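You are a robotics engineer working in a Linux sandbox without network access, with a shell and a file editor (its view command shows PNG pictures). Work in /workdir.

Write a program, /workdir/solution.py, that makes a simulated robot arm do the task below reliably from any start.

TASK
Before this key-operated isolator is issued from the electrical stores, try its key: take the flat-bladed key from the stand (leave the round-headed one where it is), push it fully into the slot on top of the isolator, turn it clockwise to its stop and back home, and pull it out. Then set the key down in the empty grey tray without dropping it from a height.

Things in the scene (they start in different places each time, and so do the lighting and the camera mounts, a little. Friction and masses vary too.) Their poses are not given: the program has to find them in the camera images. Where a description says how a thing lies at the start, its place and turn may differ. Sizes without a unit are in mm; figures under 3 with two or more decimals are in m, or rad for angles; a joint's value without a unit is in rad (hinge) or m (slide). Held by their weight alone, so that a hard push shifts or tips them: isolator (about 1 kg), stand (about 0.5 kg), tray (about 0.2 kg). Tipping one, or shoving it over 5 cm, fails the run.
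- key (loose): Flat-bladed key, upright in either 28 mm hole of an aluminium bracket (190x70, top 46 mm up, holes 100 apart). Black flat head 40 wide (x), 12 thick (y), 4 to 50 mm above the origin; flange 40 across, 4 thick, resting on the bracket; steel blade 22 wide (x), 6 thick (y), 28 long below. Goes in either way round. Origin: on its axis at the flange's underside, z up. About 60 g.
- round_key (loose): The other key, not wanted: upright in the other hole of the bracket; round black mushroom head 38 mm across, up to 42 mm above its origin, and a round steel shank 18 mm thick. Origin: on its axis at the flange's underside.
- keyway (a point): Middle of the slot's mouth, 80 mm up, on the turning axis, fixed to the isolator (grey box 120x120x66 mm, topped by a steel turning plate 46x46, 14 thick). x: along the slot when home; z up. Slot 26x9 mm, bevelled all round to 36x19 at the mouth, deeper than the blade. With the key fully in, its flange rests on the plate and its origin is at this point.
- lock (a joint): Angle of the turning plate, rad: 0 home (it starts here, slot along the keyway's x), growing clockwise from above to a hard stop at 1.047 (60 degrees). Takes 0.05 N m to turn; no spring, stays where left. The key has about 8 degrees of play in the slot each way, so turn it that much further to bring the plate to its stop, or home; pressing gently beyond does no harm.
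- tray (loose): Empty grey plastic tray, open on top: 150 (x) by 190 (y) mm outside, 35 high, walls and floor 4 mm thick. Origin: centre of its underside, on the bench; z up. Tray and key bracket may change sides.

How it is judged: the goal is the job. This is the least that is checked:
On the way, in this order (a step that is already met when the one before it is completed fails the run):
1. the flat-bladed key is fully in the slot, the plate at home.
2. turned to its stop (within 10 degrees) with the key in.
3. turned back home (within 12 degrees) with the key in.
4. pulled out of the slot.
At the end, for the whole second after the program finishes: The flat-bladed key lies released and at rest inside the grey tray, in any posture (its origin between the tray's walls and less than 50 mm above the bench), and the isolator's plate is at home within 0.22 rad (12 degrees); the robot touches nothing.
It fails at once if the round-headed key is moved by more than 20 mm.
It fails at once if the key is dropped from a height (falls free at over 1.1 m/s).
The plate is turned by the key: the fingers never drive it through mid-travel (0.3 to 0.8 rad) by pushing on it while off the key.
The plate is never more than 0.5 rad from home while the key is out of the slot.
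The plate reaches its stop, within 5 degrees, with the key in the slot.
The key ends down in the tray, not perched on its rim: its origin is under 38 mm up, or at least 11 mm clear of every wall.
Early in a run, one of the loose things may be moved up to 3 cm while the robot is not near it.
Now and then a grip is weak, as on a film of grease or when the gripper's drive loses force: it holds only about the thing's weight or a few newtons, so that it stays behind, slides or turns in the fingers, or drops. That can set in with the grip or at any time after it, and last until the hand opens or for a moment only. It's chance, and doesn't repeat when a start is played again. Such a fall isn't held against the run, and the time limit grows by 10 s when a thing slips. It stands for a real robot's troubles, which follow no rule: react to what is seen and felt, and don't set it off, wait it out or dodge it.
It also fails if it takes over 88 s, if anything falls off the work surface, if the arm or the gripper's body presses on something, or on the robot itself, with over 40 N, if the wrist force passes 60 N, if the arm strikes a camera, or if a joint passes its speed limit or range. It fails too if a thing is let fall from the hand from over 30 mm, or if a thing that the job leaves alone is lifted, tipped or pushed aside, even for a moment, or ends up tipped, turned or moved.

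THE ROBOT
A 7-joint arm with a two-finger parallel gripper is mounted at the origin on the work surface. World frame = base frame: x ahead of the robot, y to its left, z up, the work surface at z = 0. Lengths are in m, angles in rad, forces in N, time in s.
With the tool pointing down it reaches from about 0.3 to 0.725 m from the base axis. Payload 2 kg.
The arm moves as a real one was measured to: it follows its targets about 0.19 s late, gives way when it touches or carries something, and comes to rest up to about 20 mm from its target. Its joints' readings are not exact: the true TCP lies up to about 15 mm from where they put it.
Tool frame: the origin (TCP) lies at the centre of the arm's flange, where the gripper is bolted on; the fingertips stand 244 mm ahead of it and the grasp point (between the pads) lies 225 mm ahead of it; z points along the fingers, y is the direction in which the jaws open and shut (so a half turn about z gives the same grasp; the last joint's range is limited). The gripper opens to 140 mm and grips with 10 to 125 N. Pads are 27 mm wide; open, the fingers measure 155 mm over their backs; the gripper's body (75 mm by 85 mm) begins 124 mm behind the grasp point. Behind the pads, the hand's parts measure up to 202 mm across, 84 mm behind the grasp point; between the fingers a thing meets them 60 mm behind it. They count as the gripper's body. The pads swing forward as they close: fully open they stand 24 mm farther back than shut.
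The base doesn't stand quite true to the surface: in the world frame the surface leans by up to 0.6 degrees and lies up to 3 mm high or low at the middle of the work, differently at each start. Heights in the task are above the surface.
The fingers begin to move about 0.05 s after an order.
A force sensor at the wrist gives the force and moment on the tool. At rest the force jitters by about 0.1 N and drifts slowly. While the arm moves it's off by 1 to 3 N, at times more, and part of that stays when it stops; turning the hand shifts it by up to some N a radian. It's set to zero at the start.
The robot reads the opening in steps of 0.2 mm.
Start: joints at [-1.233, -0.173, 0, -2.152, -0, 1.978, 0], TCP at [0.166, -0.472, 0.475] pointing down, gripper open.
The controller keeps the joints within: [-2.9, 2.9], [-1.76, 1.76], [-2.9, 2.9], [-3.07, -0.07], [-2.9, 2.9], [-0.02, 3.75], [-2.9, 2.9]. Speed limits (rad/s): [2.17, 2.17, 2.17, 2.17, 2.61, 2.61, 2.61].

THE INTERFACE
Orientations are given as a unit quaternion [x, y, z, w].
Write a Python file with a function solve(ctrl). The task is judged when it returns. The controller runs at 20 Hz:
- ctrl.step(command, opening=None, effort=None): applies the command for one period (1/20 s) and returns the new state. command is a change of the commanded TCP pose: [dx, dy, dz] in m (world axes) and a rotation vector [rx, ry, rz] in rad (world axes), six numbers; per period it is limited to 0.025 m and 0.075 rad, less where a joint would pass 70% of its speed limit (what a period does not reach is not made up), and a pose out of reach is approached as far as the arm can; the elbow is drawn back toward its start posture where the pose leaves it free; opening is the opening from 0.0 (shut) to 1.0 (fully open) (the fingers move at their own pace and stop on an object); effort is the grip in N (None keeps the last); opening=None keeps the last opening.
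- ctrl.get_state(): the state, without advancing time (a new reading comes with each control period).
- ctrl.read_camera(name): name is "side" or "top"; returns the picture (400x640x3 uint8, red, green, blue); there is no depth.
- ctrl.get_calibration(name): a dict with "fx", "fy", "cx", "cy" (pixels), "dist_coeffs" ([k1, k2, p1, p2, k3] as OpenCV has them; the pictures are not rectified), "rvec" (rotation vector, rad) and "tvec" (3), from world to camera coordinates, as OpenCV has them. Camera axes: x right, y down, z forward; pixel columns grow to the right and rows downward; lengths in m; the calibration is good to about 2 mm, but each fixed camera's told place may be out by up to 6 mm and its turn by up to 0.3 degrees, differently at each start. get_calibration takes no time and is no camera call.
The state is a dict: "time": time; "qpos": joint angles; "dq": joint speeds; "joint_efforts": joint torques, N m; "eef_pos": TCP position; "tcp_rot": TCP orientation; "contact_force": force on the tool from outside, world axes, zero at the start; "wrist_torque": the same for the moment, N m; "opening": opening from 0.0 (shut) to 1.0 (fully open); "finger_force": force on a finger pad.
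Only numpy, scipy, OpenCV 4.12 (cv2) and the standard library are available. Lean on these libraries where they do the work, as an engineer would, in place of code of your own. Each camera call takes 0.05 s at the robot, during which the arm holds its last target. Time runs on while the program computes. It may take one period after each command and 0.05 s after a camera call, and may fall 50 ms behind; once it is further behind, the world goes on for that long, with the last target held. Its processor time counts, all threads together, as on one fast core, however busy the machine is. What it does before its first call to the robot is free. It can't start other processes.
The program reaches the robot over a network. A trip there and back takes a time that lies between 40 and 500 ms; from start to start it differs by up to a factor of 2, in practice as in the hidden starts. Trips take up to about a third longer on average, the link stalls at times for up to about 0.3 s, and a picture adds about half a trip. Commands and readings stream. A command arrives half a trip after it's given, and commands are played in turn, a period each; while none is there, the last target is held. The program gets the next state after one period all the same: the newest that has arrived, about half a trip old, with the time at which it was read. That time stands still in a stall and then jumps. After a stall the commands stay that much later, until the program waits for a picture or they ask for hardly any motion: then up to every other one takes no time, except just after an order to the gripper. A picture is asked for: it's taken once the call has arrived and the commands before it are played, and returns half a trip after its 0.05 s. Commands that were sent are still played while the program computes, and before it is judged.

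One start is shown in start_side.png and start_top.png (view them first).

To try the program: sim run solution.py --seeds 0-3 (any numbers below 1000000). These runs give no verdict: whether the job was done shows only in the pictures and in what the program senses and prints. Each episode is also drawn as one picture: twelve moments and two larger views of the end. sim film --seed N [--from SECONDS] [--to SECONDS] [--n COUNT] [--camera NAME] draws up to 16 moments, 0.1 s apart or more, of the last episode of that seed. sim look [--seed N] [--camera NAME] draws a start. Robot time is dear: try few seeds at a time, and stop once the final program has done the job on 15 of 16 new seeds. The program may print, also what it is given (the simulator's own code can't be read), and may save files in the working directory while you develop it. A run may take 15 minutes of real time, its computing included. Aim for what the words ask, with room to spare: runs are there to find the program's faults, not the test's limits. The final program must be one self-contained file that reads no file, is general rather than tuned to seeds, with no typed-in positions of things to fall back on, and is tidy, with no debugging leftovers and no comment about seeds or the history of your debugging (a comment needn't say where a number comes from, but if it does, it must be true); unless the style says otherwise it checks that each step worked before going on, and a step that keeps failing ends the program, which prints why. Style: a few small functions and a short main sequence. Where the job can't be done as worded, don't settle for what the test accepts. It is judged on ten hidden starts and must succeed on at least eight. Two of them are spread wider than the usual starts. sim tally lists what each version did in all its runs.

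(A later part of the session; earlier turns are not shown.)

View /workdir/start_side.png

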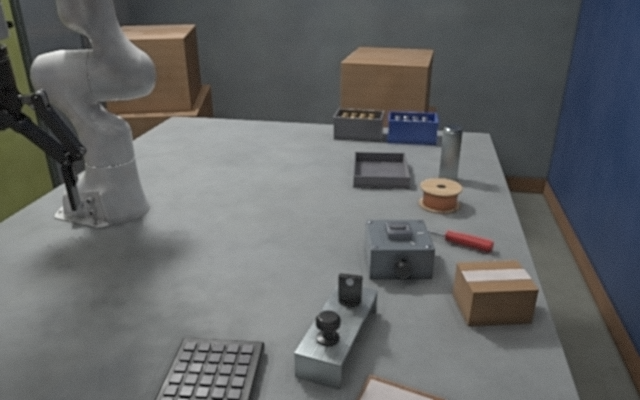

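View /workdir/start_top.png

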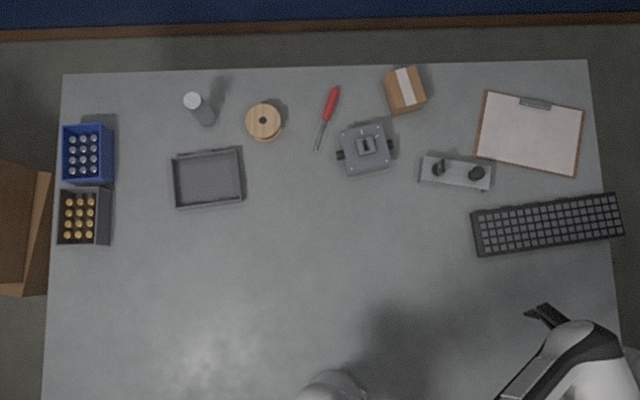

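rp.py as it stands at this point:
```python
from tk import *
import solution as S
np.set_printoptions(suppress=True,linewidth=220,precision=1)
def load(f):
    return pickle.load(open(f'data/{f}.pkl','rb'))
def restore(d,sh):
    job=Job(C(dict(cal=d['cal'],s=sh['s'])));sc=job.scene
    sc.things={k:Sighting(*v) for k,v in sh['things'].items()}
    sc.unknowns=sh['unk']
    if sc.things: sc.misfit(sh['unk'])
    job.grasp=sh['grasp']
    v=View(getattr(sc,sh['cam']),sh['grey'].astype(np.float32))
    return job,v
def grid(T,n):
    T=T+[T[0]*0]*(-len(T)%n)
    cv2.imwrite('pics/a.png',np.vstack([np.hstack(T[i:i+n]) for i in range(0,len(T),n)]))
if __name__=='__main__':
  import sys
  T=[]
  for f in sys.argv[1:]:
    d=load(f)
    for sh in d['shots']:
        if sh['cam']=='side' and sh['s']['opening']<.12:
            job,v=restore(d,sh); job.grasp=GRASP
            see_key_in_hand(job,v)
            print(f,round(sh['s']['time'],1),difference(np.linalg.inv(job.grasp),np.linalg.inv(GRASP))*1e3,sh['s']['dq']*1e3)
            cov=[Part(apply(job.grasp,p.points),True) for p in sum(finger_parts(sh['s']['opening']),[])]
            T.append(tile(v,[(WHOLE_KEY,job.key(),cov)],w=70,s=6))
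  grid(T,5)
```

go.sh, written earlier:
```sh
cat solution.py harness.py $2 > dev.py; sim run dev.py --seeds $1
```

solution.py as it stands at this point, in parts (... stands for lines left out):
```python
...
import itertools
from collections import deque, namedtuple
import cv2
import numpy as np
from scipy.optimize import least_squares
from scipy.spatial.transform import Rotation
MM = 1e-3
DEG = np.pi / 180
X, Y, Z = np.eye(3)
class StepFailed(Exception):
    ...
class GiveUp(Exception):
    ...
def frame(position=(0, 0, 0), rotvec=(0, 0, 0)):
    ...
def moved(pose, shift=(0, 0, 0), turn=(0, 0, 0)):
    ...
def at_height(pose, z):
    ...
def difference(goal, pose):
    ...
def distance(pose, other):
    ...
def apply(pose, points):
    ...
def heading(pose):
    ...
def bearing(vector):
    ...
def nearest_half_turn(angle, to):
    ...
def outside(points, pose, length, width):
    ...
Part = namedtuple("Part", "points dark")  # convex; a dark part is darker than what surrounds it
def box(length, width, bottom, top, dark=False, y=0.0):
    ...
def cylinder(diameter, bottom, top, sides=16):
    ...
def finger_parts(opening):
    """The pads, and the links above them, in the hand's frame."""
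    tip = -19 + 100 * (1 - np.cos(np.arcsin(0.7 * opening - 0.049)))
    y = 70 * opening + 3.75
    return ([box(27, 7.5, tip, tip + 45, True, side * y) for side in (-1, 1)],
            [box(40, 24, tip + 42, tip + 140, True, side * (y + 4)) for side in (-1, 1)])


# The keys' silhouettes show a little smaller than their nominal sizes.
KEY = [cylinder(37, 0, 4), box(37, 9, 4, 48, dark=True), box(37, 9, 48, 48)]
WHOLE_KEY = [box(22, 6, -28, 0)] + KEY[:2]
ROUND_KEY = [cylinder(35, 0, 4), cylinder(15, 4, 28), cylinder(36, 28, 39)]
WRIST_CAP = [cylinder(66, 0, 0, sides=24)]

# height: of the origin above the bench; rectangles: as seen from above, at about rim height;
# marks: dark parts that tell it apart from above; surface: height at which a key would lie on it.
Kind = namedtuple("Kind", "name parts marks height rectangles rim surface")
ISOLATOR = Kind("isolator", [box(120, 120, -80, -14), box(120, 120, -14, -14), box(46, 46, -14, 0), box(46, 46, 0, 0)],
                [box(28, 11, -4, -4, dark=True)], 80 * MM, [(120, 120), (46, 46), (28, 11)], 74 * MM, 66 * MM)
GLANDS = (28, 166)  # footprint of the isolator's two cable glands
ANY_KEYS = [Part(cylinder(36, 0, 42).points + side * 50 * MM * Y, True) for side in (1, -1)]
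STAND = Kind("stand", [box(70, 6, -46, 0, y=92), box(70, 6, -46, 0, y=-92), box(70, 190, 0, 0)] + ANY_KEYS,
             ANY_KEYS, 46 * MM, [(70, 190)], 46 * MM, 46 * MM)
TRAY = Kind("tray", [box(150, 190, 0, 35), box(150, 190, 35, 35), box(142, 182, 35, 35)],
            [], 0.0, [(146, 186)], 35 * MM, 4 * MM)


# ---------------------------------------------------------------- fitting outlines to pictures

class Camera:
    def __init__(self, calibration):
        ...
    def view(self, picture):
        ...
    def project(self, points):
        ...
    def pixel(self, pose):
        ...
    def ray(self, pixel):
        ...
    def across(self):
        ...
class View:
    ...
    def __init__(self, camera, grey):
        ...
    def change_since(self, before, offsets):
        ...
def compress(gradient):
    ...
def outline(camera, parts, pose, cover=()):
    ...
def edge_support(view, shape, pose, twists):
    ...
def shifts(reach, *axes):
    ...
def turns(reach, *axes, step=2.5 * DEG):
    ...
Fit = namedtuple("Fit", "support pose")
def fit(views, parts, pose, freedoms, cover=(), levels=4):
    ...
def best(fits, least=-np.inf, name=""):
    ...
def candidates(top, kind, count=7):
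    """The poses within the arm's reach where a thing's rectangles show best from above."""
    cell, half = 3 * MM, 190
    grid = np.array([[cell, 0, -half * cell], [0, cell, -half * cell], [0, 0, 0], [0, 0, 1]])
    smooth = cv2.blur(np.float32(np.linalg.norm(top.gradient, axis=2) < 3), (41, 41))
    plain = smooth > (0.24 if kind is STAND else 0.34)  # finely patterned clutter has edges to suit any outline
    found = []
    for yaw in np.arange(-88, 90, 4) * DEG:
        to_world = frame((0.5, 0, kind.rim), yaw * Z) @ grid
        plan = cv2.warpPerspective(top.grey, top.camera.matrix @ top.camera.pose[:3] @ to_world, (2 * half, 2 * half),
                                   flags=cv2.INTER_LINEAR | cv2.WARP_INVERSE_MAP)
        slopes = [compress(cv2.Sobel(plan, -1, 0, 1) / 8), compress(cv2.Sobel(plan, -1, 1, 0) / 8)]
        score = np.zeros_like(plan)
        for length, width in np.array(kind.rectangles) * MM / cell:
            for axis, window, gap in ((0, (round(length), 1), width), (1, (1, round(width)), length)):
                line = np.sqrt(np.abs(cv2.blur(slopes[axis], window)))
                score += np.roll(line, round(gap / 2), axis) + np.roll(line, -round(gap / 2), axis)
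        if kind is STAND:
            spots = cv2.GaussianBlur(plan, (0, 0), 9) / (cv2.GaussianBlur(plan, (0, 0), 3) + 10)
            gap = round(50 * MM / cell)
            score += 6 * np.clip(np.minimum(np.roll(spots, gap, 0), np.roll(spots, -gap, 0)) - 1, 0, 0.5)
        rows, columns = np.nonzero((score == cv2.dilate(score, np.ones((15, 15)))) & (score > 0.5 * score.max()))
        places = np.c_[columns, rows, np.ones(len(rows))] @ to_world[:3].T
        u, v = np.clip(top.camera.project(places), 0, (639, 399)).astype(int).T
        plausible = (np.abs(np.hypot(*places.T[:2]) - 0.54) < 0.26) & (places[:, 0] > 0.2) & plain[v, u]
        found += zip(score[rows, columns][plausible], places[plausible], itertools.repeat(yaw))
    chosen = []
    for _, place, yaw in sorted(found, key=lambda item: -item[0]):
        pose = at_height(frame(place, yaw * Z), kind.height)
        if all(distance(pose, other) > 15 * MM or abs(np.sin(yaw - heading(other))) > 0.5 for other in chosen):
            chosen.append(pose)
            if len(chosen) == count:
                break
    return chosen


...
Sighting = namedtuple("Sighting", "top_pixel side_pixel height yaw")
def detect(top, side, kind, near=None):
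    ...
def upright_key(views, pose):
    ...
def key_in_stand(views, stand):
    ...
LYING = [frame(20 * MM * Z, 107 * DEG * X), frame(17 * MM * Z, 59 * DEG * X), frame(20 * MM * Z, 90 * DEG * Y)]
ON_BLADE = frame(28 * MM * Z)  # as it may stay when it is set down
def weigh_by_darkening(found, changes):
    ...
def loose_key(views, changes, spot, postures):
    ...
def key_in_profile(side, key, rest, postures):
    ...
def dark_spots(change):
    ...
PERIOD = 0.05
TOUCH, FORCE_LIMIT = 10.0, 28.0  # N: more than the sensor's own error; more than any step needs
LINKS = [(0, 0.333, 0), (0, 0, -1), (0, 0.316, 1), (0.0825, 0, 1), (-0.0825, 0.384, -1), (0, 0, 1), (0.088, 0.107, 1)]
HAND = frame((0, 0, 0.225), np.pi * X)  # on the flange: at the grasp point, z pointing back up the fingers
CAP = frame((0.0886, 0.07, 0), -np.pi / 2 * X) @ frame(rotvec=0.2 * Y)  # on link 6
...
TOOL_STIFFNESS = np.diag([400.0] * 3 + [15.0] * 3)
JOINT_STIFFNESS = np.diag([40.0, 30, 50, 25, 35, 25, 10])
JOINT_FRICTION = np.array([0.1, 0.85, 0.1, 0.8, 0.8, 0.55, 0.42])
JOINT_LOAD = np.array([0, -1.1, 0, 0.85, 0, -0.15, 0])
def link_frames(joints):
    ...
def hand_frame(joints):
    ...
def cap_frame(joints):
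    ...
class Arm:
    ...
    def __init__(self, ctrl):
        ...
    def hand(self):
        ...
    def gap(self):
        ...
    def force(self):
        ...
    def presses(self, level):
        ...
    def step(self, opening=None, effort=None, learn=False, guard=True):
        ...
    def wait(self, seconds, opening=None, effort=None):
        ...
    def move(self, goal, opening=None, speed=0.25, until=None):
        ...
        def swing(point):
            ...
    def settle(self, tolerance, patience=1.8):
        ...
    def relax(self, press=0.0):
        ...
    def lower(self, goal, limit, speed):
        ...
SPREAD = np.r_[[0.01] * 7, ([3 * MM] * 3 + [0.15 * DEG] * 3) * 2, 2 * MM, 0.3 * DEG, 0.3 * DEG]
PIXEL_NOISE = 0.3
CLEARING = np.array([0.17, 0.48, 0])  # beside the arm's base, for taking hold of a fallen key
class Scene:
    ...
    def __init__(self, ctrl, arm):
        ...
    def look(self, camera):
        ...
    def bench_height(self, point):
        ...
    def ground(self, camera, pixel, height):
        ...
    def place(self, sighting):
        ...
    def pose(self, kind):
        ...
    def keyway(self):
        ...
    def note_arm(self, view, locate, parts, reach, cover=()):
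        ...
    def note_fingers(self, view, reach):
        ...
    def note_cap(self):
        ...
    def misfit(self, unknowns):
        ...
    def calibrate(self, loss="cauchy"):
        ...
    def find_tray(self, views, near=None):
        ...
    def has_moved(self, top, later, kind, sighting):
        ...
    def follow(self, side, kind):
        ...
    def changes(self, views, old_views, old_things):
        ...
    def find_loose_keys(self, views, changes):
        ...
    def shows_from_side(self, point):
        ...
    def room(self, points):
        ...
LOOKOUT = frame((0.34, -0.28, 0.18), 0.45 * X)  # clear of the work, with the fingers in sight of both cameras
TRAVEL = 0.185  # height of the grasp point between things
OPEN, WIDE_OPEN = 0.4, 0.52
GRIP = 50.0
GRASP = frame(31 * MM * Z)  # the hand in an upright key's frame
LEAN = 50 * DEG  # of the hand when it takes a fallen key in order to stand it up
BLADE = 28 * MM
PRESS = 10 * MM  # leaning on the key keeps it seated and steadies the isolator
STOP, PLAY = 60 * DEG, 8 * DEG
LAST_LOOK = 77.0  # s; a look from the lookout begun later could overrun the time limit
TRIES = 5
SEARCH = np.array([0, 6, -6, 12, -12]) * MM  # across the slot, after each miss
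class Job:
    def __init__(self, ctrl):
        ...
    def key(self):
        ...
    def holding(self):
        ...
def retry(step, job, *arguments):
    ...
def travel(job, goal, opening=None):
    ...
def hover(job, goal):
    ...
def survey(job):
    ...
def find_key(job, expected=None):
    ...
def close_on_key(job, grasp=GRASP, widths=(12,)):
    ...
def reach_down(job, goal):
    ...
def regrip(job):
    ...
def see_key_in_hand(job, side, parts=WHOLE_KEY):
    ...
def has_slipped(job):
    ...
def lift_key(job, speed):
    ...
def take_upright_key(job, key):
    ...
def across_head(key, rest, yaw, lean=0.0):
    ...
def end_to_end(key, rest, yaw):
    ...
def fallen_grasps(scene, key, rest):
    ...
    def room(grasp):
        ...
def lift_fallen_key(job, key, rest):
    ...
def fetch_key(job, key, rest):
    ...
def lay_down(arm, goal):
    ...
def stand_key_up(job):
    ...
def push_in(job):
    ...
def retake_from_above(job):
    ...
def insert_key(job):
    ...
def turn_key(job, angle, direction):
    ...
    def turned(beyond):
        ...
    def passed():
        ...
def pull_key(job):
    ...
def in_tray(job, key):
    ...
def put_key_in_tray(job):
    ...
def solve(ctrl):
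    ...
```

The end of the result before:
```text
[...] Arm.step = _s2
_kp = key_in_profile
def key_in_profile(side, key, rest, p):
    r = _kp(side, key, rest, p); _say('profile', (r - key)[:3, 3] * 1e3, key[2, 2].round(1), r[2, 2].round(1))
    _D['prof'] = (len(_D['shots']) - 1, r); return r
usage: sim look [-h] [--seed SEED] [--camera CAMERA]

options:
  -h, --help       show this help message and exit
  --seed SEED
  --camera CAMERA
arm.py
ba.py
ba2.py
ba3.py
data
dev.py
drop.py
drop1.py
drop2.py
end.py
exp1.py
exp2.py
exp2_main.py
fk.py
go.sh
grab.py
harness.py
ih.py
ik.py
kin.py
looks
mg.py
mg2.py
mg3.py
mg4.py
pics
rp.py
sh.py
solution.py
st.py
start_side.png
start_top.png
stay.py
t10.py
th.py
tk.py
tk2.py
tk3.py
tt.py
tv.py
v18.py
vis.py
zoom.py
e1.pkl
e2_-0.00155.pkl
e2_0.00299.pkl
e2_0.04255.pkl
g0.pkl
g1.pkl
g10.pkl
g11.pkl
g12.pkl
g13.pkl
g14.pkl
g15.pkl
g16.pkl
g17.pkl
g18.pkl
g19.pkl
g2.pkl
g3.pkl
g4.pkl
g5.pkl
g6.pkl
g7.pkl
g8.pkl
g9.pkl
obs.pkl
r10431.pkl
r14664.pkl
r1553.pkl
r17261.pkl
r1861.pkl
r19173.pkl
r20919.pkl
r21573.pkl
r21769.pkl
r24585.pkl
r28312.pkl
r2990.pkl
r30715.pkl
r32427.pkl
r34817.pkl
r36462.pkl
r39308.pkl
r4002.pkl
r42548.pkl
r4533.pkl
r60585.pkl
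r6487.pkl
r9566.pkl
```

```bash
cd /workdir && cat > surv.py <<'E'
def _solve(ctrl):
    job = Job(ctrl)
    try: survey(job)
    except StepFailed as e: print(e)
    print(job.scene.unknowns, job.scene.misfit(job.scene.unknowns)[:-22]*.3)
    job.scene.look(job.scene.top); job.scene.look(job.scene.side)
E
sh go.sh 101 surv.py
```

```text
seed 101: ran (6.46 s, 1.51 s of it while the program computed)
  peaks (forces smoothed over 0.04 s; joint_speed as a share of its limit): {'wrist_N': 0.87, 'joint_speed': 0.33}
  printed:
    the tray is not to be seen
    [ 0.3  0.2  0.3 -0.2  0.2 -0.1  0.  -0.5 -0.2 -0.1  0.3 -0.5  0.2 -0.1  1.1  0.1 -0.9 -0.3 -0.  -0.5  0.1  0.4] [-0.  -0.1 -0.1 -0.   0.   0.   0.1 -0.1]
      5.1 end data/r9599.pkl
seed 101 drawn, picture: /workdir/pics/film_65_101.png
1 run
```

```bash
cd /workdir && cat > t101.py <<'E'
from rp import *
np.set_printoptions(precision=3)
d=load('r9599');job,top=restore(d,d['shots'][-2]);_,side=restore(d,d['shots'][-1]);sc=job.scene
V=[View(sc.top,top.grey),View(sc.side,side.grey)]
for g in candidates(V[0],TRAY):
    r=fit(V, TRAY.parts, g, shifts(36 * MM, X, Y), levels=1); r2=fit(V, TRAY.parts, r.pose, shifts(4 * MM, X, Y) + turns(5 * DEG, Z))
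    print(g[:3,3],heading(g)/DEG,r.support,r.pose[:2,3],r2.support,r2.pose[:2,3],heading(r2.pose)/DEG,[fit([v],TRAY.parts,r2.pose,shifts(0,X),levels=1).support for v in V])
g=candidates(V[0],TRAY)
r=best(fit(V, TRAY.parts, fit(V, TRAY.parts, x, shifts(36 * MM, X, Y), levels=1).pose, shifts(4 * MM, X, Y) + turns(5 * DEG, Z)) for x in g)
grid([tile(v,[(TRAY.parts,r.pose)],w=120,s=5) for v in V]+[tile(v,[(TRAY.parts[-1:],r.pose)],w=120,s=5) for v in V],2)
E
python3 t101.py; cat tk.py | head -40
```

View /workdir/pics/a.png

```text
[ 0.257 -0.669  0.   ] -72.0 1.0849893472670897 [ 0.247 -0.637] 1.1462955577606735 [ 0.247 -0.64 ] -68.875 [np.float64(2.2829814512859303), np.float64(0.010380031787343386)]
[ 0.422 -0.309  0.   ] 4.0 1.2643692729852423 [ 0.424 -0.337] 1.2793779819401625 [ 0.425 -0.338] 3.0625000000000004 [np.float64(1.6952400304253352), np.float64(0.8600033817621726)]
[ 0.425 -0.402  0.   ] 0.0 1.3892101198426137 [ 0.427 -0.4  ] 1.3955248834004916 [ 0.426 -0.4  ] 0.0 [np.float64(2.3517542779518963), np.float64(0.4393120029851615)]
[ 0.422 -0.351  0.   ] 4.0 1.305562110113887 [ 0.424 -0.351] 1.3337785018135249 [ 0.425 -0.351] 4.3125 [np.float64(1.858239614110091), np.float64(0.8121011089680558)]
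[ 0.265 -0.684  0.   ] -68.0 0.9189642922360357 [ 0.249 -0.648] 1.1386274779109882 [ 0.247 -0.642] -67.375 [np.float64(2.2650982566931988), np.float64(0.010653885625746503)]
[ 0.388 -0.494  0.   ] 8.0 1.24698463921247 [ 0.4  -0.53] 1.2711672799363374 [ 0.4   -0.532] 7.687499999999999 [np.float64(1.6025631809212117), np.float64(0.9397520444929707)]
[ 0.445 -0.326  0.   ] -88.0 1.176213487375706 [ 0.445 -0.324] 1.1910062610346774 [ 0.446 -0.324] -88.3125 [np.float64(2.036868277782745), np.float64(0.3457592622611812)]
from solution import *
import pickle,time
def draw(im,view,parts,pose,col,s,o,cover=()):
    p=outline(view.camera,parts,pose,cover)[0]
    for u in (view.camera.project(apply(pose,p))-o+.5)*s-.5: cv2.circle(im,tuple(np.round(u).astype(int)),1,col,-1)
def tile(view,items,w=96,s=3):
    c=view.camera.project(items[0][1][:3,3]); o=np.round(c-w/2)
    im=cv2.getRectSubPix(view.grey,(w,w),tuple(o+(w-1)/2)); im=cv2.cvtColor(cv2.resize(np.clip(im*1.3,0,255),None,fx=s,fy=s,interpolation=cv2.INTER_CUBIC).clip(0,255).astype(np.uint8),cv2.COLOR_GRAY2BGR)
    for it in items: draw(im,view,it[0],it[1],(0,255,0),s,o,*it[2:])
    return im
class C:
    def __init__(s,d): s.d=d
    def get_state(s): return s.d['s']
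    def get_calibration(s,c): return s.d['cal'][c]
    def read_camera(s,c): return s.d[c][0]
if __name__=='__main__':
  rows=[]
  for n in range(20):
    d=pickle.load(open(f'data/g{n}.pkl','rb')); job=Job(C(d)); sc=job.scene
    t=time.process_time()
    V=[sc.look(sc.top),sc.look(sc.side)]; top=V[0]
    texture = cv2.medianBlur(cv2.convertScaleAbs(np.linalg.norm(top.gradient, axis=2)), 31)
    for k in (ISOLATOR,STAND,TRAY): sc.things[k.name]=detect(*V,k)
    sc.calibrate('soft_l1'); t1=time.process_time()-t
    f=key_in_stand(V,sc.pose(STAND)); t2=time.process_time()-t
    holes = [sc.pose(STAND) @ frame(side * 50 * MM * Y) for side in (-1, 1)]
    fl=[upright_key(V,h).support for h in holes]; ro=[fit(V, ROUND_KEY, h, shifts(6 * MM, X, Y)).support for h in holes]
    sc.side.pose=sc.side.pose; d['side'][0]=d['side'][1]; s2=sc.look(sc.side)
    print(n,[sc.pose(k)[:2,3].round(2).tolist() for k in (ISOLATOR,STAND,TRAY)],[int(texture[int(s.top_pixel[1]),int(s.top_pixel[0])]) for s in sc.things.values()],texture[230,545],np.round(fl,1),np.round(ro,1),'margin',round(abs(fl[0]-fl[1]-ro[0]+ro[1]),1),round(heading(f.pose)/DEG),((np.linalg.inv(sc.pose(STAND))@f.pose)[:2,3]*1e3).round(1),[bool(sc.has_moved(s2,k)) for k in (ISOLATOR,STAND,TRAY)],round(t1,2),round(t2,2))
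    rows.append(np.hstack([tile(v,[(KEY,f.pose)],w=64,s=4) for v in V]))
  cv2.imwrite('pics/a.png',np.vstack([np.hstack(rows[i:i+4]) for i in range(0,20,4)]))
```

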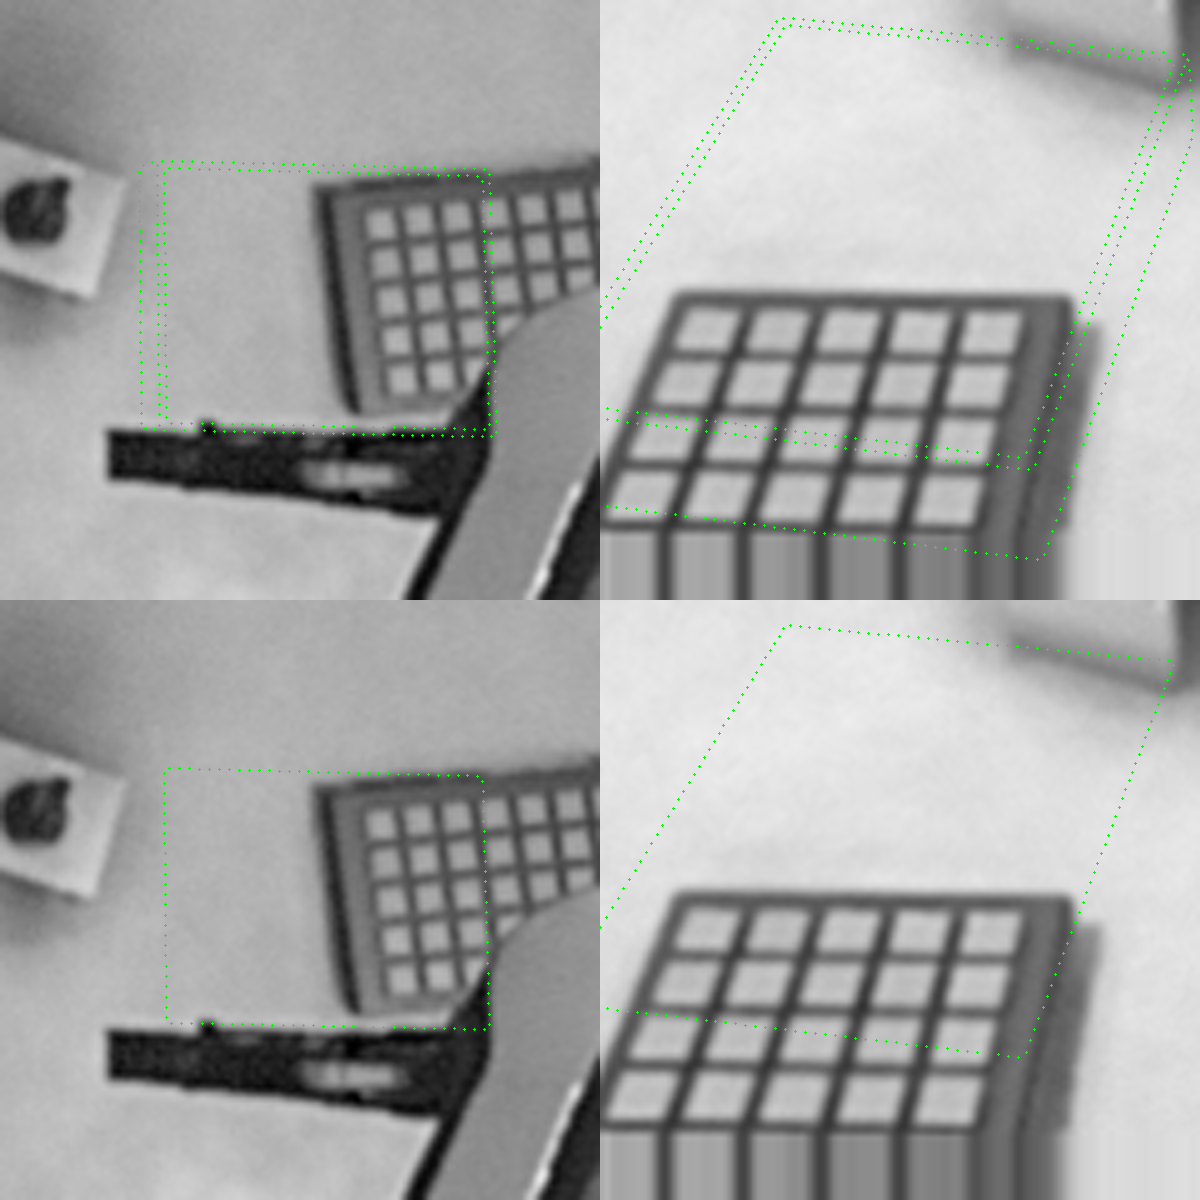

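```bash
cd /workdir && cat > mg5.py <<'E'
from rp import *
import glob
def data():
    for f in sorted(glob.glob('data/r*.pkl')):
        d=pickle.load(open(f,'rb'));S_=d['shots']
        k=[i for i,s in enumerate(S_) if s['things']][0]; i=[j for j in range(k) if S_[j]['cam']=='side'][-1]
        top,side=[restore(d,sh)[1] for sh in (S_[i-1],S_[i])]
        job,v=restore(d,S_[k]);sc=job.scene
        yield f[5:],sc,[View(sc.top,top.grey),View(sc.side,side.grey)]
    for n in range(20):
        d=pickle.load(open(f'data/g{n}.pkl','rb')); job=Job(C(d)); sc=job.scene
        V=[sc.look(sc.top),sc.look(sc.side)]
        for k in (ISOLATOR,STAND): sc.things[k.name]=detect(*V,k)
        sc.calibrate('soft_l1')
        yield f'g{n}',sc,V
if __name__=='__main__':
  for f,sc,V in data():
    c=candidates(V[0],TRAY,int(__import__('sys').argv[1]))
    r=[fit(V, TRAY.parts, g, shifts(36 * MM, X, Y), levels=1) for g in c];b=best(r)
    sm=cv2.blur(np.float32(np.linalg.norm(V[0].gradient, axis=2) < 3), (41, 41))
    ok=[i for i,x in enumerate(r) if distance(x.pose,b.pose)<.01 and abs(np.sin(heading(x.pose)-heading(b.pose)))<.15]
    u,v=V[0].camera.project(apply(c[ok[0]],35*MM*Z)).astype(int)
    print(f,b.pose[:2,3].round(2).tolist(),f"{b.support:.1f}/{max([x.support for x in r if distance(x.pose,b.pose)>.03],default=0):.1f}",'ranks',ok,'of',len(c),f'plain {sm[v,u]:.2f}')
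E
python3 mg5.py 30
```

```text
r10431.pkl [0.65, 0.22] 3.3/1.6 ranks [0, 1, 29] of 30 plain 0.87
r14664.pkl [0.62, 0.34] 3.6/2.2 ranks [0, 1] of 30 plain 0.93
r1553.pkl [0.5, 0.26] 3.7/1.5 ranks [0, 1, 14, 17] of 30 plain 0.92
r17261.pkl [0.57, 0.35] 2.8/1.4 ranks [0, 1, 7] of 30 plain 0.84
r1861.pkl [0.47, -0.26] 2.6/1.4 ranks [0, 5] of 30 plain 0.89
r19173.pkl [0.46, 0.3] 3.2/1.3 ranks [0, 1, 14] of 30 plain 0.90
r20919.pkl [0.47, 0.2] 2.5/1.4 ranks [3, 6] of 30 plain 0.92
r21573.pkl [0.5, -0.25] 3.2/1.4 ranks [0, 9] of 30 plain 0.90
r21769.pkl [0.56, -0.16] 2.8/1.6 ranks [0, 1, 3] of 30 plain 0.90
r24585.pkl [0.51, 0.36] 2.0/1.2 ranks [0, 3, 4] of 30 plain 0.97
r28312.pkl [0.41, 0.15] 2.5/1.3 ranks [0, 2] of 30 plain 0.90
r2990.pkl [0.45, 0.25] 3.4/1.6 ranks [0, 1, 2, 3] of 30 plain 0.89
r30715.pkl [0.47, -0.22] 2.0/1.2 ranks [1, 26] of 30 plain 0.92
r32427.pkl [0.51, 0.39] 2.7/1.7 ranks [0, 3, 10, 19, 22, 27] of 30 plain 0.90
r34817.pkl [0.46, -0.23] 2.8/1.4 ranks [0, 1, 24] of 30 plain 0.91
r36462.pkl [0.45, -0.18] 2.9/1.6 ranks [0, 3] of 30 plain 0.90
r39308.pkl [0.59, 0.38] 4.0/1.4 ranks [0, 1, 5] of 30 plain 0.92
r4002.pkl [0.42, -0.24] 2.2/1.4 ranks [3, 29] of 30 plain 0.89
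r42548.pkl [0.61, 0.25] 3.1/2.0 ranks [0, 1, 14, 21] of 30 plain 0.92
r4533.pkl [0.61, -0.37] 2.8/1.8 ranks [0, 1] of 30 plain 0.88
r60585.pkl [0.54, 0.22] 3.0/1.5 ranks [0, 1, 9, 18] of 30 plain 0.90
r6487.pkl [0.48, -0.21] 2.6/1.6 ranks [0, 4, 15] of 30 plain 0.86
r9566.pkl [0.45, -0.15] 3.5/1.5 ranks [0, 10, 24] of 30 plain 0.94
r9599.pkl [0.51, 0.28] 1.7/1.3 ranks [11, 21] of 30 plain 0.95
g0 [0.65, 0.22] 3.2/1.6 ranks [0, 1, 10] of 30 plain 0.87
g1 [0.5, 0.27] 3.5/1.5 ranks [0, 1, 8] of 30 plain 0.92
g2 [0.46, 0.25] 3.1/1.5 ranks [0, 1, 2, 3] of 30 plain 0.89
g3 [0.62, 0.25] 3.1/2.1 ranks [0, 1, 5, 7, 11, 20] of 30 plain 0.92
g4 [0.47, 0.2] 2.6/1.3 ranks [0, 1] of 30 plain 0.93
g5 [0.45, -0.14] 3.3/1.6 ranks [0, 1, 4] of 30 plain 0.94
g6 [0.46, 0.3] 3.2/1.1 ranks [0, 1, 9] of 30 plain 0.90
g7 [0.42, -0.24] 2.3/1.8 ranks [0, 1, 10, 18] of 30 plain 0.93
g8 [0.48, -0.21] 2.0/1.6 ranks [0, 4, 8, 11] of 30 plain 0.90
g9 [0.5, -0.25] 3.1/1.7 ranks [0, 1, 23] of 30 plain 0.92
g10 [0.45, -0.18] 2.9/1.5 ranks [0, 1] of 30 plain 0.89
g11 [0.54, 0.22] 3.0/1.5 ranks [0, 1, 4, 8] of 30 plain 0.90
g12 [0.51, 0.36] 1.9/1.2 ranks [0, 1] of 30 plain 0.98
g13 [0.49, -0.16] 2.4/1.3 ranks [0, 1, 2] of 30 plain 0.96
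g14 [0.59, 0.38] 4.0/1.7 ranks [0, 1] of 30 plain 0.94
g15 [0.46, -0.23] 2.8/1.7 ranks [0, 1, 2] of 30 plain 0.91
g16 [0.64, 0.3] 2.1/1.4 ranks [0, 16, 20] of 30 plain 0.88
g17 [0.6, -0.29] 2.5/1.8 ranks [0, 1, 3, 17, 28] of 30 plain 0.95
g18 [0.42, -0.28] 2.7/1.7 ranks [0, 1, 2, 20, 26] of 30 plain 0.90
g19 [0.56, -0.26] 2.1/1.3 ranks [0, 1, 2] of 30 plain 0.96
```

```bash
cd /workdir && python3 - <<'E'
s=open('solution.py').read()
def rep(a,b):
    global s
    assert s.count(a)==1,a
    s=s.replace(a,b)
rep("""    smooth = cv2.blur(np.float32(np.linalg.norm(top.gradient, axis=2) < 3), (41, 41))
    plain = smooth > (0.24 if kind is STAND else 0.34)  # finely patterned clutter has edges to suit any outline
""","""    plain = cv2.blur(np.float32(np.linalg.norm(top.gradient, axis=2) < 3), (41, 41)) > kind.plain
""")
rep("""surface: height at which a key would lie on it.
Kind = namedtuple("Kind", "name parts marks height rectangles rim surface")""","""surface: height at which a key would lie on it;
# plain: least share of the picture around its middle that has no edges, which rules out patterned clutter.
Kind = namedtuple("Kind", "name parts marks height rectangles rim surface plain")""")
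rep("74 * MM, 66 * MM)","74 * MM, 66 * MM, 0.34)")
rep("46 * MM, 46 * MM)","46 * MM, 46 * MM, 0.24)")
rep("35 * MM, 4 * MM)","35 * MM, 4 * MM, 0.7)")
open('solution.py','w').write(s)
E
awk 'length>120' solution.py
cat > mg6.py <<'E'
from mg5 import *
for f,sc,V in data():
    c=candidates(V[0],TRAY,12)
    r=[fit(V, TRAY.parts, g, shifts(36 * MM, X, Y), levels=1) for g in c]
    r=[fit(V, TRAY.parts, x.pose, shifts(4 * MM, X, Y) + turns(5 * DEG, Z)) for x in r];b=best(r)
    each=lambda p:np.round([fit([v],TRAY.parts,p,shifts(0,X),levels=1).support for v in V],1).tolist()
    ok=[i for i,x in enumerate(r) if distance(x.pose,b.pose)<.01 and abs(np.sin(heading(x.pose)-heading(b.pose)))<.15]
    o=best([x for x in r if distance(x.pose,b.pose)>.03])
    o2=best([x for x in r if distance(x.pose,b.pose)>.15]+[Fit(0,b.pose)])
    print(f,b.pose[:2,3].round(2).tolist(),f"{b.support:.1f}",each(b.pose),f"/{o.support:.1f} d{distance(o.pose,b.pose):.2f}",each(o.pose),f'far {o2.support:.1f}',each(o2.pose) if o2.support else '','ranks',ok,'of',len(c))
E
python3 mg6.py
```

```text
r10431.pkl [0.65, 0.22] 3.5 [2.9, 4.1] /1.2 d0.64 [1.2, 1.2] far 1.2 [1.2, 1.2] ranks [0, 1, 2] of 12
r14664.pkl [0.62, 0.34] 3.9 [3.7, 4.1] /1.2 d0.75 [1.3, 1.1] far 1.2 [1.3, 1.1] ranks [0, 1, 2, 6] of 12
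r1553.pkl [0.5, 0.26] 3.8 [3.4, 4.1] /1.6 d0.63 [2.0, 1.2] far 1.6 [2.0, 1.2] ranks [0, 1, 7, 9] of 12
r17261.pkl [0.57, 0.35] 2.9 [3.2, 2.5] /1.2 d0.15 [1.2, 1.3] far 1.2 [1.2, 1.3] ranks [0, 1, 4] of 12
r1861.pkl [0.47, -0.26] 2.8 [2.3, 3.3] /1.1 d0.51 [1.3, 0.9] far 1.1 [1.3, 0.9] ranks [0, 1, 4, 7] of 12
r19173.pkl [0.46, 0.3] 3.4 [3.3, 3.5] /1.0 d0.50 [1.2, 0.8] far 1.0 [1.2, 0.8] ranks [0, 1, 2, 3] of 12
r20919.pkl [0.47, 0.2] 2.6 [1.9, 3.2] /1.2 d0.54 [1.8, 0.6] far 1.2 [1.8, 0.6] ranks [0, 1] of 12
r21573.pkl [0.5, -0.25] 3.3 [2.2, 4.4] /1.4 d0.30 [1.2, 1.5] far 1.4 [1.2, 1.5] ranks [0, 2, 11] of 12
r21769.pkl [0.56, -0.16] 2.9 [3.1, 2.7] /1.1 d0.50 [1.4, 0.8] far 1.1 [1.4, 0.8] ranks [0, 1, 2, 11] of 12
r24585.pkl [0.52, 0.36] 2.0 [2.2, 1.9] /1.1 d0.53 [1.2, 1.1] far 1.1 [1.2, 1.1] ranks [0, 1, 2] of 12
r28312.pkl [0.41, 0.15] 2.5 [2.8, 2.3] /1.2 d0.49 [1.5, 0.9] far 1.2 [1.5, 0.9] ranks [0, 2] of 12
r2990.pkl [0.45, 0.25] 3.5 [3.4, 3.5] /1.6 d0.03 [1.4, 1.7] far 1.1 [1.5, 0.8] ranks [0, 1, 2, 3] of 12
r30715.pkl [0.47, -0.22] 2.0 [1.7, 2.4] /1.2 d0.27 [1.6, 0.9] far 1.2 [1.6, 0.9] ranks [0, 7, 10] of 12
r32427.pkl [0.51, 0.4] 2.7 [2.7, 2.7] /1.1 d0.75 [1.6, 0.7] far 1.1 [1.6, 0.7] ranks [0, 1, 3, 5, 6, 7] of 12
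r34817.pkl [0.46, -0.23] 2.9 [3.2, 2.6] /1.7 d0.04 [1.7, 1.7] far 1.3 [1.6, 1.1] ranks [0, 1, 4] of 12
r36462.pkl [0.45, -0.18] 2.9 [2.7, 3.1] /1.6 d0.19 [2.4, 0.9] far 1.6 [2.4, 0.9] ranks [0, 2] of 12
r39308.pkl [0.59, 0.38] 4.1 [3.4, 4.8] /1.1 d0.75 [1.3, 0.8] far 1.1 [1.3, 0.8] ranks [0, 1, 2, 3] of 12
r4002.pkl [0.42, -0.24] 2.3 [1.7, 3.0] /1.2 d0.63 [1.3, 1.1] far 1.2 [1.3, 1.1] ranks [1, 2, 4, 5] of 12
r42548.pkl [0.61, 0.25] 3.3 [3.2, 3.4] /1.3 d0.60 [2.1, 0.6] far 1.3 [2.1, 0.6] ranks [0, 1, 7] of 12
r4533.pkl [0.61, -0.37] 2.9 [2.7, 3.1] /1.4 d0.32 [1.8, 1.0] far 1.4 [1.8, 1.0] ranks [0, 1] of 12
r60585.pkl [0.54, 0.22] 3.1 [2.8, 3.3] /1.3 d0.47 [1.3, 1.2] far 1.3 [1.3, 1.2] ranks [0, 1, 2, 3] of 12
r6487.pkl [0.48, -0.22] 2.6 [2.3, 3.0] /1.5 d0.17 [2.3, 0.8] far 1.5 [2.3, 0.8] ranks [0, 2, 4, 5] of 12
r9566.pkl [0.45, -0.14] 3.5 [2.6, 4.4] /1.4 d0.61 [0.7, 2.2] far 1.4 [0.7, 2.2] ranks [0, 4, 9] of 12
r9599.pkl [0.51, 0.28] 1.7 [1.4, 2.0] /1.3 d0.63 [1.9, 0.8] far 1.3 [1.9, 0.8] ranks [4, 8] of 12
g0 [0.65, 0.22] 3.4 [2.9, 4.0] /1.1 d0.47 [1.1, 1.1] far 1.1 [1.1, 1.1] ranks [0, 1, 7] of 12
g1 [0.5, 0.27] 3.6 [3.4, 3.9] /1.5 d0.63 [1.8, 1.2] far 1.5 [1.8, 1.2] ranks [0, 1, 4] of 12
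g2 [0.46, 0.25] 3.2 [3.3, 3.1] /1.5 d0.03 [1.4, 1.6] far 1.1 [1.5, 0.8] ranks [0, 1, 2, 3, 10] of 12
g3 [0.61, 0.25] 3.3 [3.2, 3.4] /1.3 d0.48 [1.2, 1.4] far 1.3 [1.2, 1.4] ranks [0, 1, 3, 5, 6] of 12
g4 [0.47, 0.2] 2.6 [2.1, 3.1] /1.1 d0.39 [1.4, 0.7] far 1.1 [1.4, 0.7] ranks [0, 1] of 12
g5 [0.45, -0.14] 3.3 [2.5, 4.1] /1.3 d0.47 [1.6, 1.1] far 1.3 [1.6, 1.1] ranks [0, 1, 2] of 12
g6 [0.46, 0.3] 3.4 [3.3, 3.5] /1.0 d0.50 [1.2, 0.8] far 1.0 [1.2, 0.8] ranks [0, 1, 2, 5] of 12
g7 [0.42, -0.24] 2.6 [2.1, 3.1] /1.5 d0.03 [1.2, 1.8] far 1.1 [1.2, 1.0] ranks [0, 1, 4, 7] of 12
g8 [0.48, -0.21] 2.1 [1.7, 2.6] /1.2 d0.34 [1.6, 0.8] far 1.2 [1.6, 0.8] ranks [0, 1, 2, 4, 8] of 12
g9 [0.5, -0.25] 3.2 [2.1, 4.3] /1.5 d0.50 [1.2, 1.8] far 1.5 [1.2, 1.8] ranks [0, 1] of 12
g10 [0.45, -0.18] 3.0 [2.9, 3.1] /1.5 d0.03 [1.5, 1.5] far 1.1 [1.0, 1.2] ranks [0, 1] of 12
g11 [0.54, 0.22] 3.0 [2.8, 3.2] /1.6 d0.50 [2.4, 0.7] far 1.6 [2.4, 0.7] ranks [0, 1, 2, 4] of 12
g12 [0.52, 0.36] 2.0 [2.1, 1.9] /1.1 d0.53 [1.2, 1.1] far 1.1 [1.2, 1.1] ranks [0, 1, 2] of 12
g13 [0.49, -0.16] 2.5 [2.7, 2.3] /1.1 d0.44 [1.4, 0.7] far 1.1 [1.4, 0.7] ranks [0, 1, 2] of 12
Traceback (most recent call last):
  File "/workdir/mg6.py", line 8, in <module>
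    o=best([x for x in r if distance(x.pose,b.pose)>.03])
  File "/workdir/solution.py", line 245, in best
    raise StepFailed(f"{name} is not to be seen")
solution.StepFailed:  is not to be seen
```

```bash
cd /workdir && cat > mg7.py <<'E'
from mg5 import *
def edges(view,pose):
    sh=outline(view.camera,TRAY.parts,pose);p,n,e,dk=sh
    out=[]
    for k in np.unique(e):
        m=e==k
        out.append((edge_support(view,(p[m],n[m],e[m],dk[m]),pose,np.zeros((1,6)))[0],m.sum()))
    return np.array(out)
def geo(V,pose):
    E=np.vstack([edges(v,pose)/[1,1] for v in V]);return np.exp(np.average(np.log(E[:,0]+.05),weights=E[:,1]))
def dark(top,pose):
    t=np.linspace(-.8,.8,9);o=np.ones(9)
    def lv(P,z): return np.median(cv2.remap(top.grey,top.camera.project(apply(pose,np.c_[P*MM,o*z]))[None].astype(np.float32),None,cv2.INTER_LINEAR))
    r=[]
    for s in (1,-1):
        r.append(lv(np.c_[s*o*55,t*70],.02)/lv(np.c_[s*o*97,t*70],.0))
        r.append(lv(np.c_[t*50,s*o*72],.02)/lv(np.c_[t*50,s*o*120],.0))
    return np.round(sorted(r),2).tolist()
T=[]
for f,sc,V in data():
    c=candidates(V[0],TRAY,10)
    r=[fit(V, TRAY.parts, g, shifts(36 * MM, X, Y), levels=1) for g in c]
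    r=[fit(V, TRAY.parts, x.pose, shifts(4 * MM, X, Y) + turns(5 * DEG, Z)) for x in r];b=best(r)
    oth=[x for x in r if distance(x.pose,b.pose)>.1]
    print(f,f"{b.support:.1f} geo {geo(V,b.pose):.2f}",dark(V[0],b.pose),'/',f'{max([x.support for x in oth],default=0):.1f} geo {max([geo(V,x.pose) for x in oth],default=0):.2f}', min([dark(V[0],x.pose)[2] for x in oth],default=0))
    if f in('r9599.pkl','r30715.pkl','r24585.pkl'): T+=[tile(v,[(TRAY.parts[:0]+TRAY.parts[-1:],b.pose)],w=130,s=3) for v in V]
grid(T,2)
E
python3 mg7.py
```

View /workdir/pics/a.png

```text
r10431.pkl 3.5 geo 3.13 [0.7300000190734863, 0.8199999928474426, 0.8299999833106995, 1.0] / 1.2 geo 0.81 1.5700000524520874
r14664.pkl 3.9 geo 3.72 [0.8199999928474426, 0.949999988079071, 0.949999988079071, 0.9700000286102295] / 1.2 geo 0.76 0.9800000190734863
r1553.pkl 3.8 geo 3.48 [0.7900000214576721, 0.9100000262260437, 0.9599999785423279, 0.9800000190734863] / 1.4 geo 0.75 0.8999999761581421
r17261.pkl 2.9 geo 2.45 [0.6299999952316284, 0.9599999785423279, 1.0499999523162842, 1.5199999809265137] / 1.2 geo 0.94 0.9599999785423279
r1861.pkl 2.8 geo 2.46 [0.8199999928474426, 0.8500000238418579, 0.8899999856948853, 0.8999999761581421] / 1.1 geo 0.80 1.0199999809265137
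r19173.pkl 3.4 geo 3.28 [0.5299999713897705, 0.8100000023841858, 0.8100000023841858, 1.2100000381469727] / 1.0 geo 0.80 1.0
r20919.pkl 2.6 geo 1.97 [0.5600000023841858, 0.7900000214576721, 0.8899999856948853, 1.0700000524520874] / 1.2 geo 0.59 0.9800000190734863
r21573.pkl 3.3 geo 2.90 [0.699999988079071, 0.8999999761581421, 0.9200000166893005, 1.2400000095367432] / 1.4 geo 0.90 0.9800000190734863
r21769.pkl 2.9 geo 2.75 [0.699999988079071, 0.7699999809265137, 0.8600000143051147, 1.090000033378601] / 1.1 geo 0.68 1.0
r24585.pkl 2.0 geo 1.73 [0.550000011920929, 0.7900000214576721, 0.8399999737739563, 1.0499999523162842] / 1.1 geo 0.89 0.9800000190734863
r28312.pkl 2.5 geo 2.44 [0.7599999904632568, 0.800000011920929, 0.9900000095367432, 1.090000033378601] / 1.2 geo 0.73 0.9900000095367432
r2990.pkl 3.5 geo 3.23 [0.5699999928474426, 0.8500000238418579, 0.8600000143051147, 1.0099999904632568] / 1.1 geo 0.72 0.9599999785423279
r30715.pkl 2.0 geo 1.84 [0.7699999809265137, 0.7900000214576721, 0.8199999928474426, 0.8799999952316284] / 1.2 geo 0.97 0.9900000095367432
r32427.pkl 2.7 geo 2.71 [0.6499999761581421, 0.8500000238418579, 1.0700000524520874, 1.0800000429153442] / 1.1 geo 0.57 0.9700000286102295
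r34817.pkl 2.9 geo 2.56 [0.5400000214576721, 0.8500000238418579, 0.9100000262260437, 1.159999966621399] / 1.3 geo 1.03 0.949999988079071
r36462.pkl 2.9 geo 2.60 [0.550000011920929, 0.75, 0.7799999713897705, 0.8999999761581421] / 1.6 geo 0.93 0.7900000214576721
r39308.pkl 4.1 geo 3.78 [0.8600000143051147, 0.9300000071525574, 0.949999988079071, 0.9599999785423279] / 1.1 geo 0.71 0.9200000166893005
r4002.pkl 2.3 geo 1.89 [0.6000000238418579, 0.9100000262260437, 0.949999988079071, 1.059999942779541] / 1.2 geo 0.79 0.9800000190734863
r42548.pkl 3.3 geo 3.01 [0.6000000238418579, 0.9100000262260437, 0.9599999785423279, 1.6799999475479126] / 1.3 geo 0.69 0.9700000286102295
r4533.pkl 2.9 geo 2.74 [0.5400000214576721, 0.7799999713897705, 0.7900000214576721, 0.9900000095367432] / 1.4 geo 0.78 0.9599999785423279
r60585.pkl 3.1 geo 2.77 [0.7599999904632568, 0.8299999833106995, 0.9100000262260437, 0.9599999785423279] / 1.3 geo 0.83 0.9399999976158142
r6487.pkl 2.6 geo 2.26 [0.7799999713897705, 0.8399999737739563, 0.8500000238418579, 0.9700000286102295] / 1.5 geo 0.71 1.0
r9566.pkl 3.5 geo 3.19 [0.6499999761581421, 0.8199999928474426, 0.9200000166893005, 1.2200000286102295] / 1.4 geo 0.83 0.9800000190734863
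r9599.pkl 1.7 geo 1.33 [0.8100000023841858, 0.8100000023841858, 0.8199999928474426, 1.100000023841858] / 1.3 geo 0.73 0.9900000095367432
g0 3.4 geo 3.06 [0.75, 0.8299999833106995, 0.8299999833106995, 1.0399999618530273] / 1.1 geo 0.76 1.0299999713897705
g1 3.6 geo 3.37 [0.7699999809265137, 0.9100000262260437, 0.9800000190734863, 0.9900000095367432] / 1.5 geo 0.85 0.949999988079071
g2 3.2 geo 2.94 [0.5699999928474426, 0.8500000238418579, 0.8600000143051147, 1.0199999809265137] / 1.1 geo 0.76 1.0099999904632568
g3 3.3 geo 2.96 [0.6000000238418579, 0.9200000166893005, 0.949999988079071, 1.7300000190734863] / 1.3 geo 0.85 1.0199999809265137
g4 2.6 geo 2.30 [0.6100000143051147, 0.7400000095367432, 0.7799999713897705, 0.9599999785423279] / 1.1 geo 0.62 0.9599999785423279
g5 3.3 geo 3.00 [0.6800000071525574, 0.8299999833106995, 0.9300000071525574, 1.1200000047683716] / 1.3 geo 0.80 0.9900000095367432
g6 3.4 geo 3.26 [0.5099999904632568, 0.8100000023841858, 0.8199999928474426, 1.190000057220459] / 1.0 geo 0.77 1.0
g7 2.6 geo 2.23 [0.6000000238418579, 0.9300000071525574, 0.9300000071525574, 1.1100000143051147] / 1.0 geo 0.44 1.0
g8 2.1 geo 1.87 [0.699999988079071, 0.75, 0.9399999976158142, 0.9599999785423279] / 1.0 geo 0.37 0.9900000095367432
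g9 3.2 geo 2.89 [0.7200000286102295, 0.8999999761581421, 0.9100000262260437, 1.25] / 1.5 geo 1.12 1.0099999904632568
g10 3.0 geo 2.64 [0.5699999928474426, 0.7599999904632568, 0.7900000214576721, 0.9300000071525574] / 1.1 geo 0.74 0.9700000286102295
g11 3.0 geo 2.75 [0.75, 0.8399999737739563, 0.8999999761581421, 0.9599999785423279] / 1.3 geo 0.87 1.0800000429153442
g12 2.0 geo 1.71 [0.550000011920929, 0.800000011920929, 0.8500000238418579, 1.059999942779541] / 1.1 geo 0.87 0.9700000286102295
g13 2.5 geo 2.25 [0.7799999713897705, 0.8799999952316284, 0.9100000262260437, 0.9300000071525574] / 1.1 geo 0.64 1.0
g14 4.0 geo 3.71 [0.8500000238418579, 0.9200000166893005, 0.9399999976158142, 0.9900000095367432] / 0.0 geo 0.00 0
g15 2.8 geo 2.50 [0.550000011920929, 0.8299999833106995, 0.8899999856948853, 1.149999976158142] / 1.3 geo 0.97 0.949999988079071
g16 2.3 geo 2.14 [0.6000000238418579, 0.7900000214576721, 0.7900000214576721, 1.2400000095367432] / 1.1 geo 0.70 1.0199999809265137
g17 2.6 geo 2.33 [0.7699999809265137, 0.7900000214576721, 0.8199999928474426, 0.8299999833106995] / 1.8 geo 1.34 0.9100000262260437
g18 2.9 geo 2.45 [0.6200000047683716, 1.0, 1.0399999618530273, 1.309999942779541] / 1.1 geo 0.60 0.9900000095367432
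g19 2.5 geo 2.23 [0.6000000238418579, 0.8399999737739563, 0.8799999952316284, 0.9300000071525574] / 1.0 geo 0.63 1.0099999904632568
```

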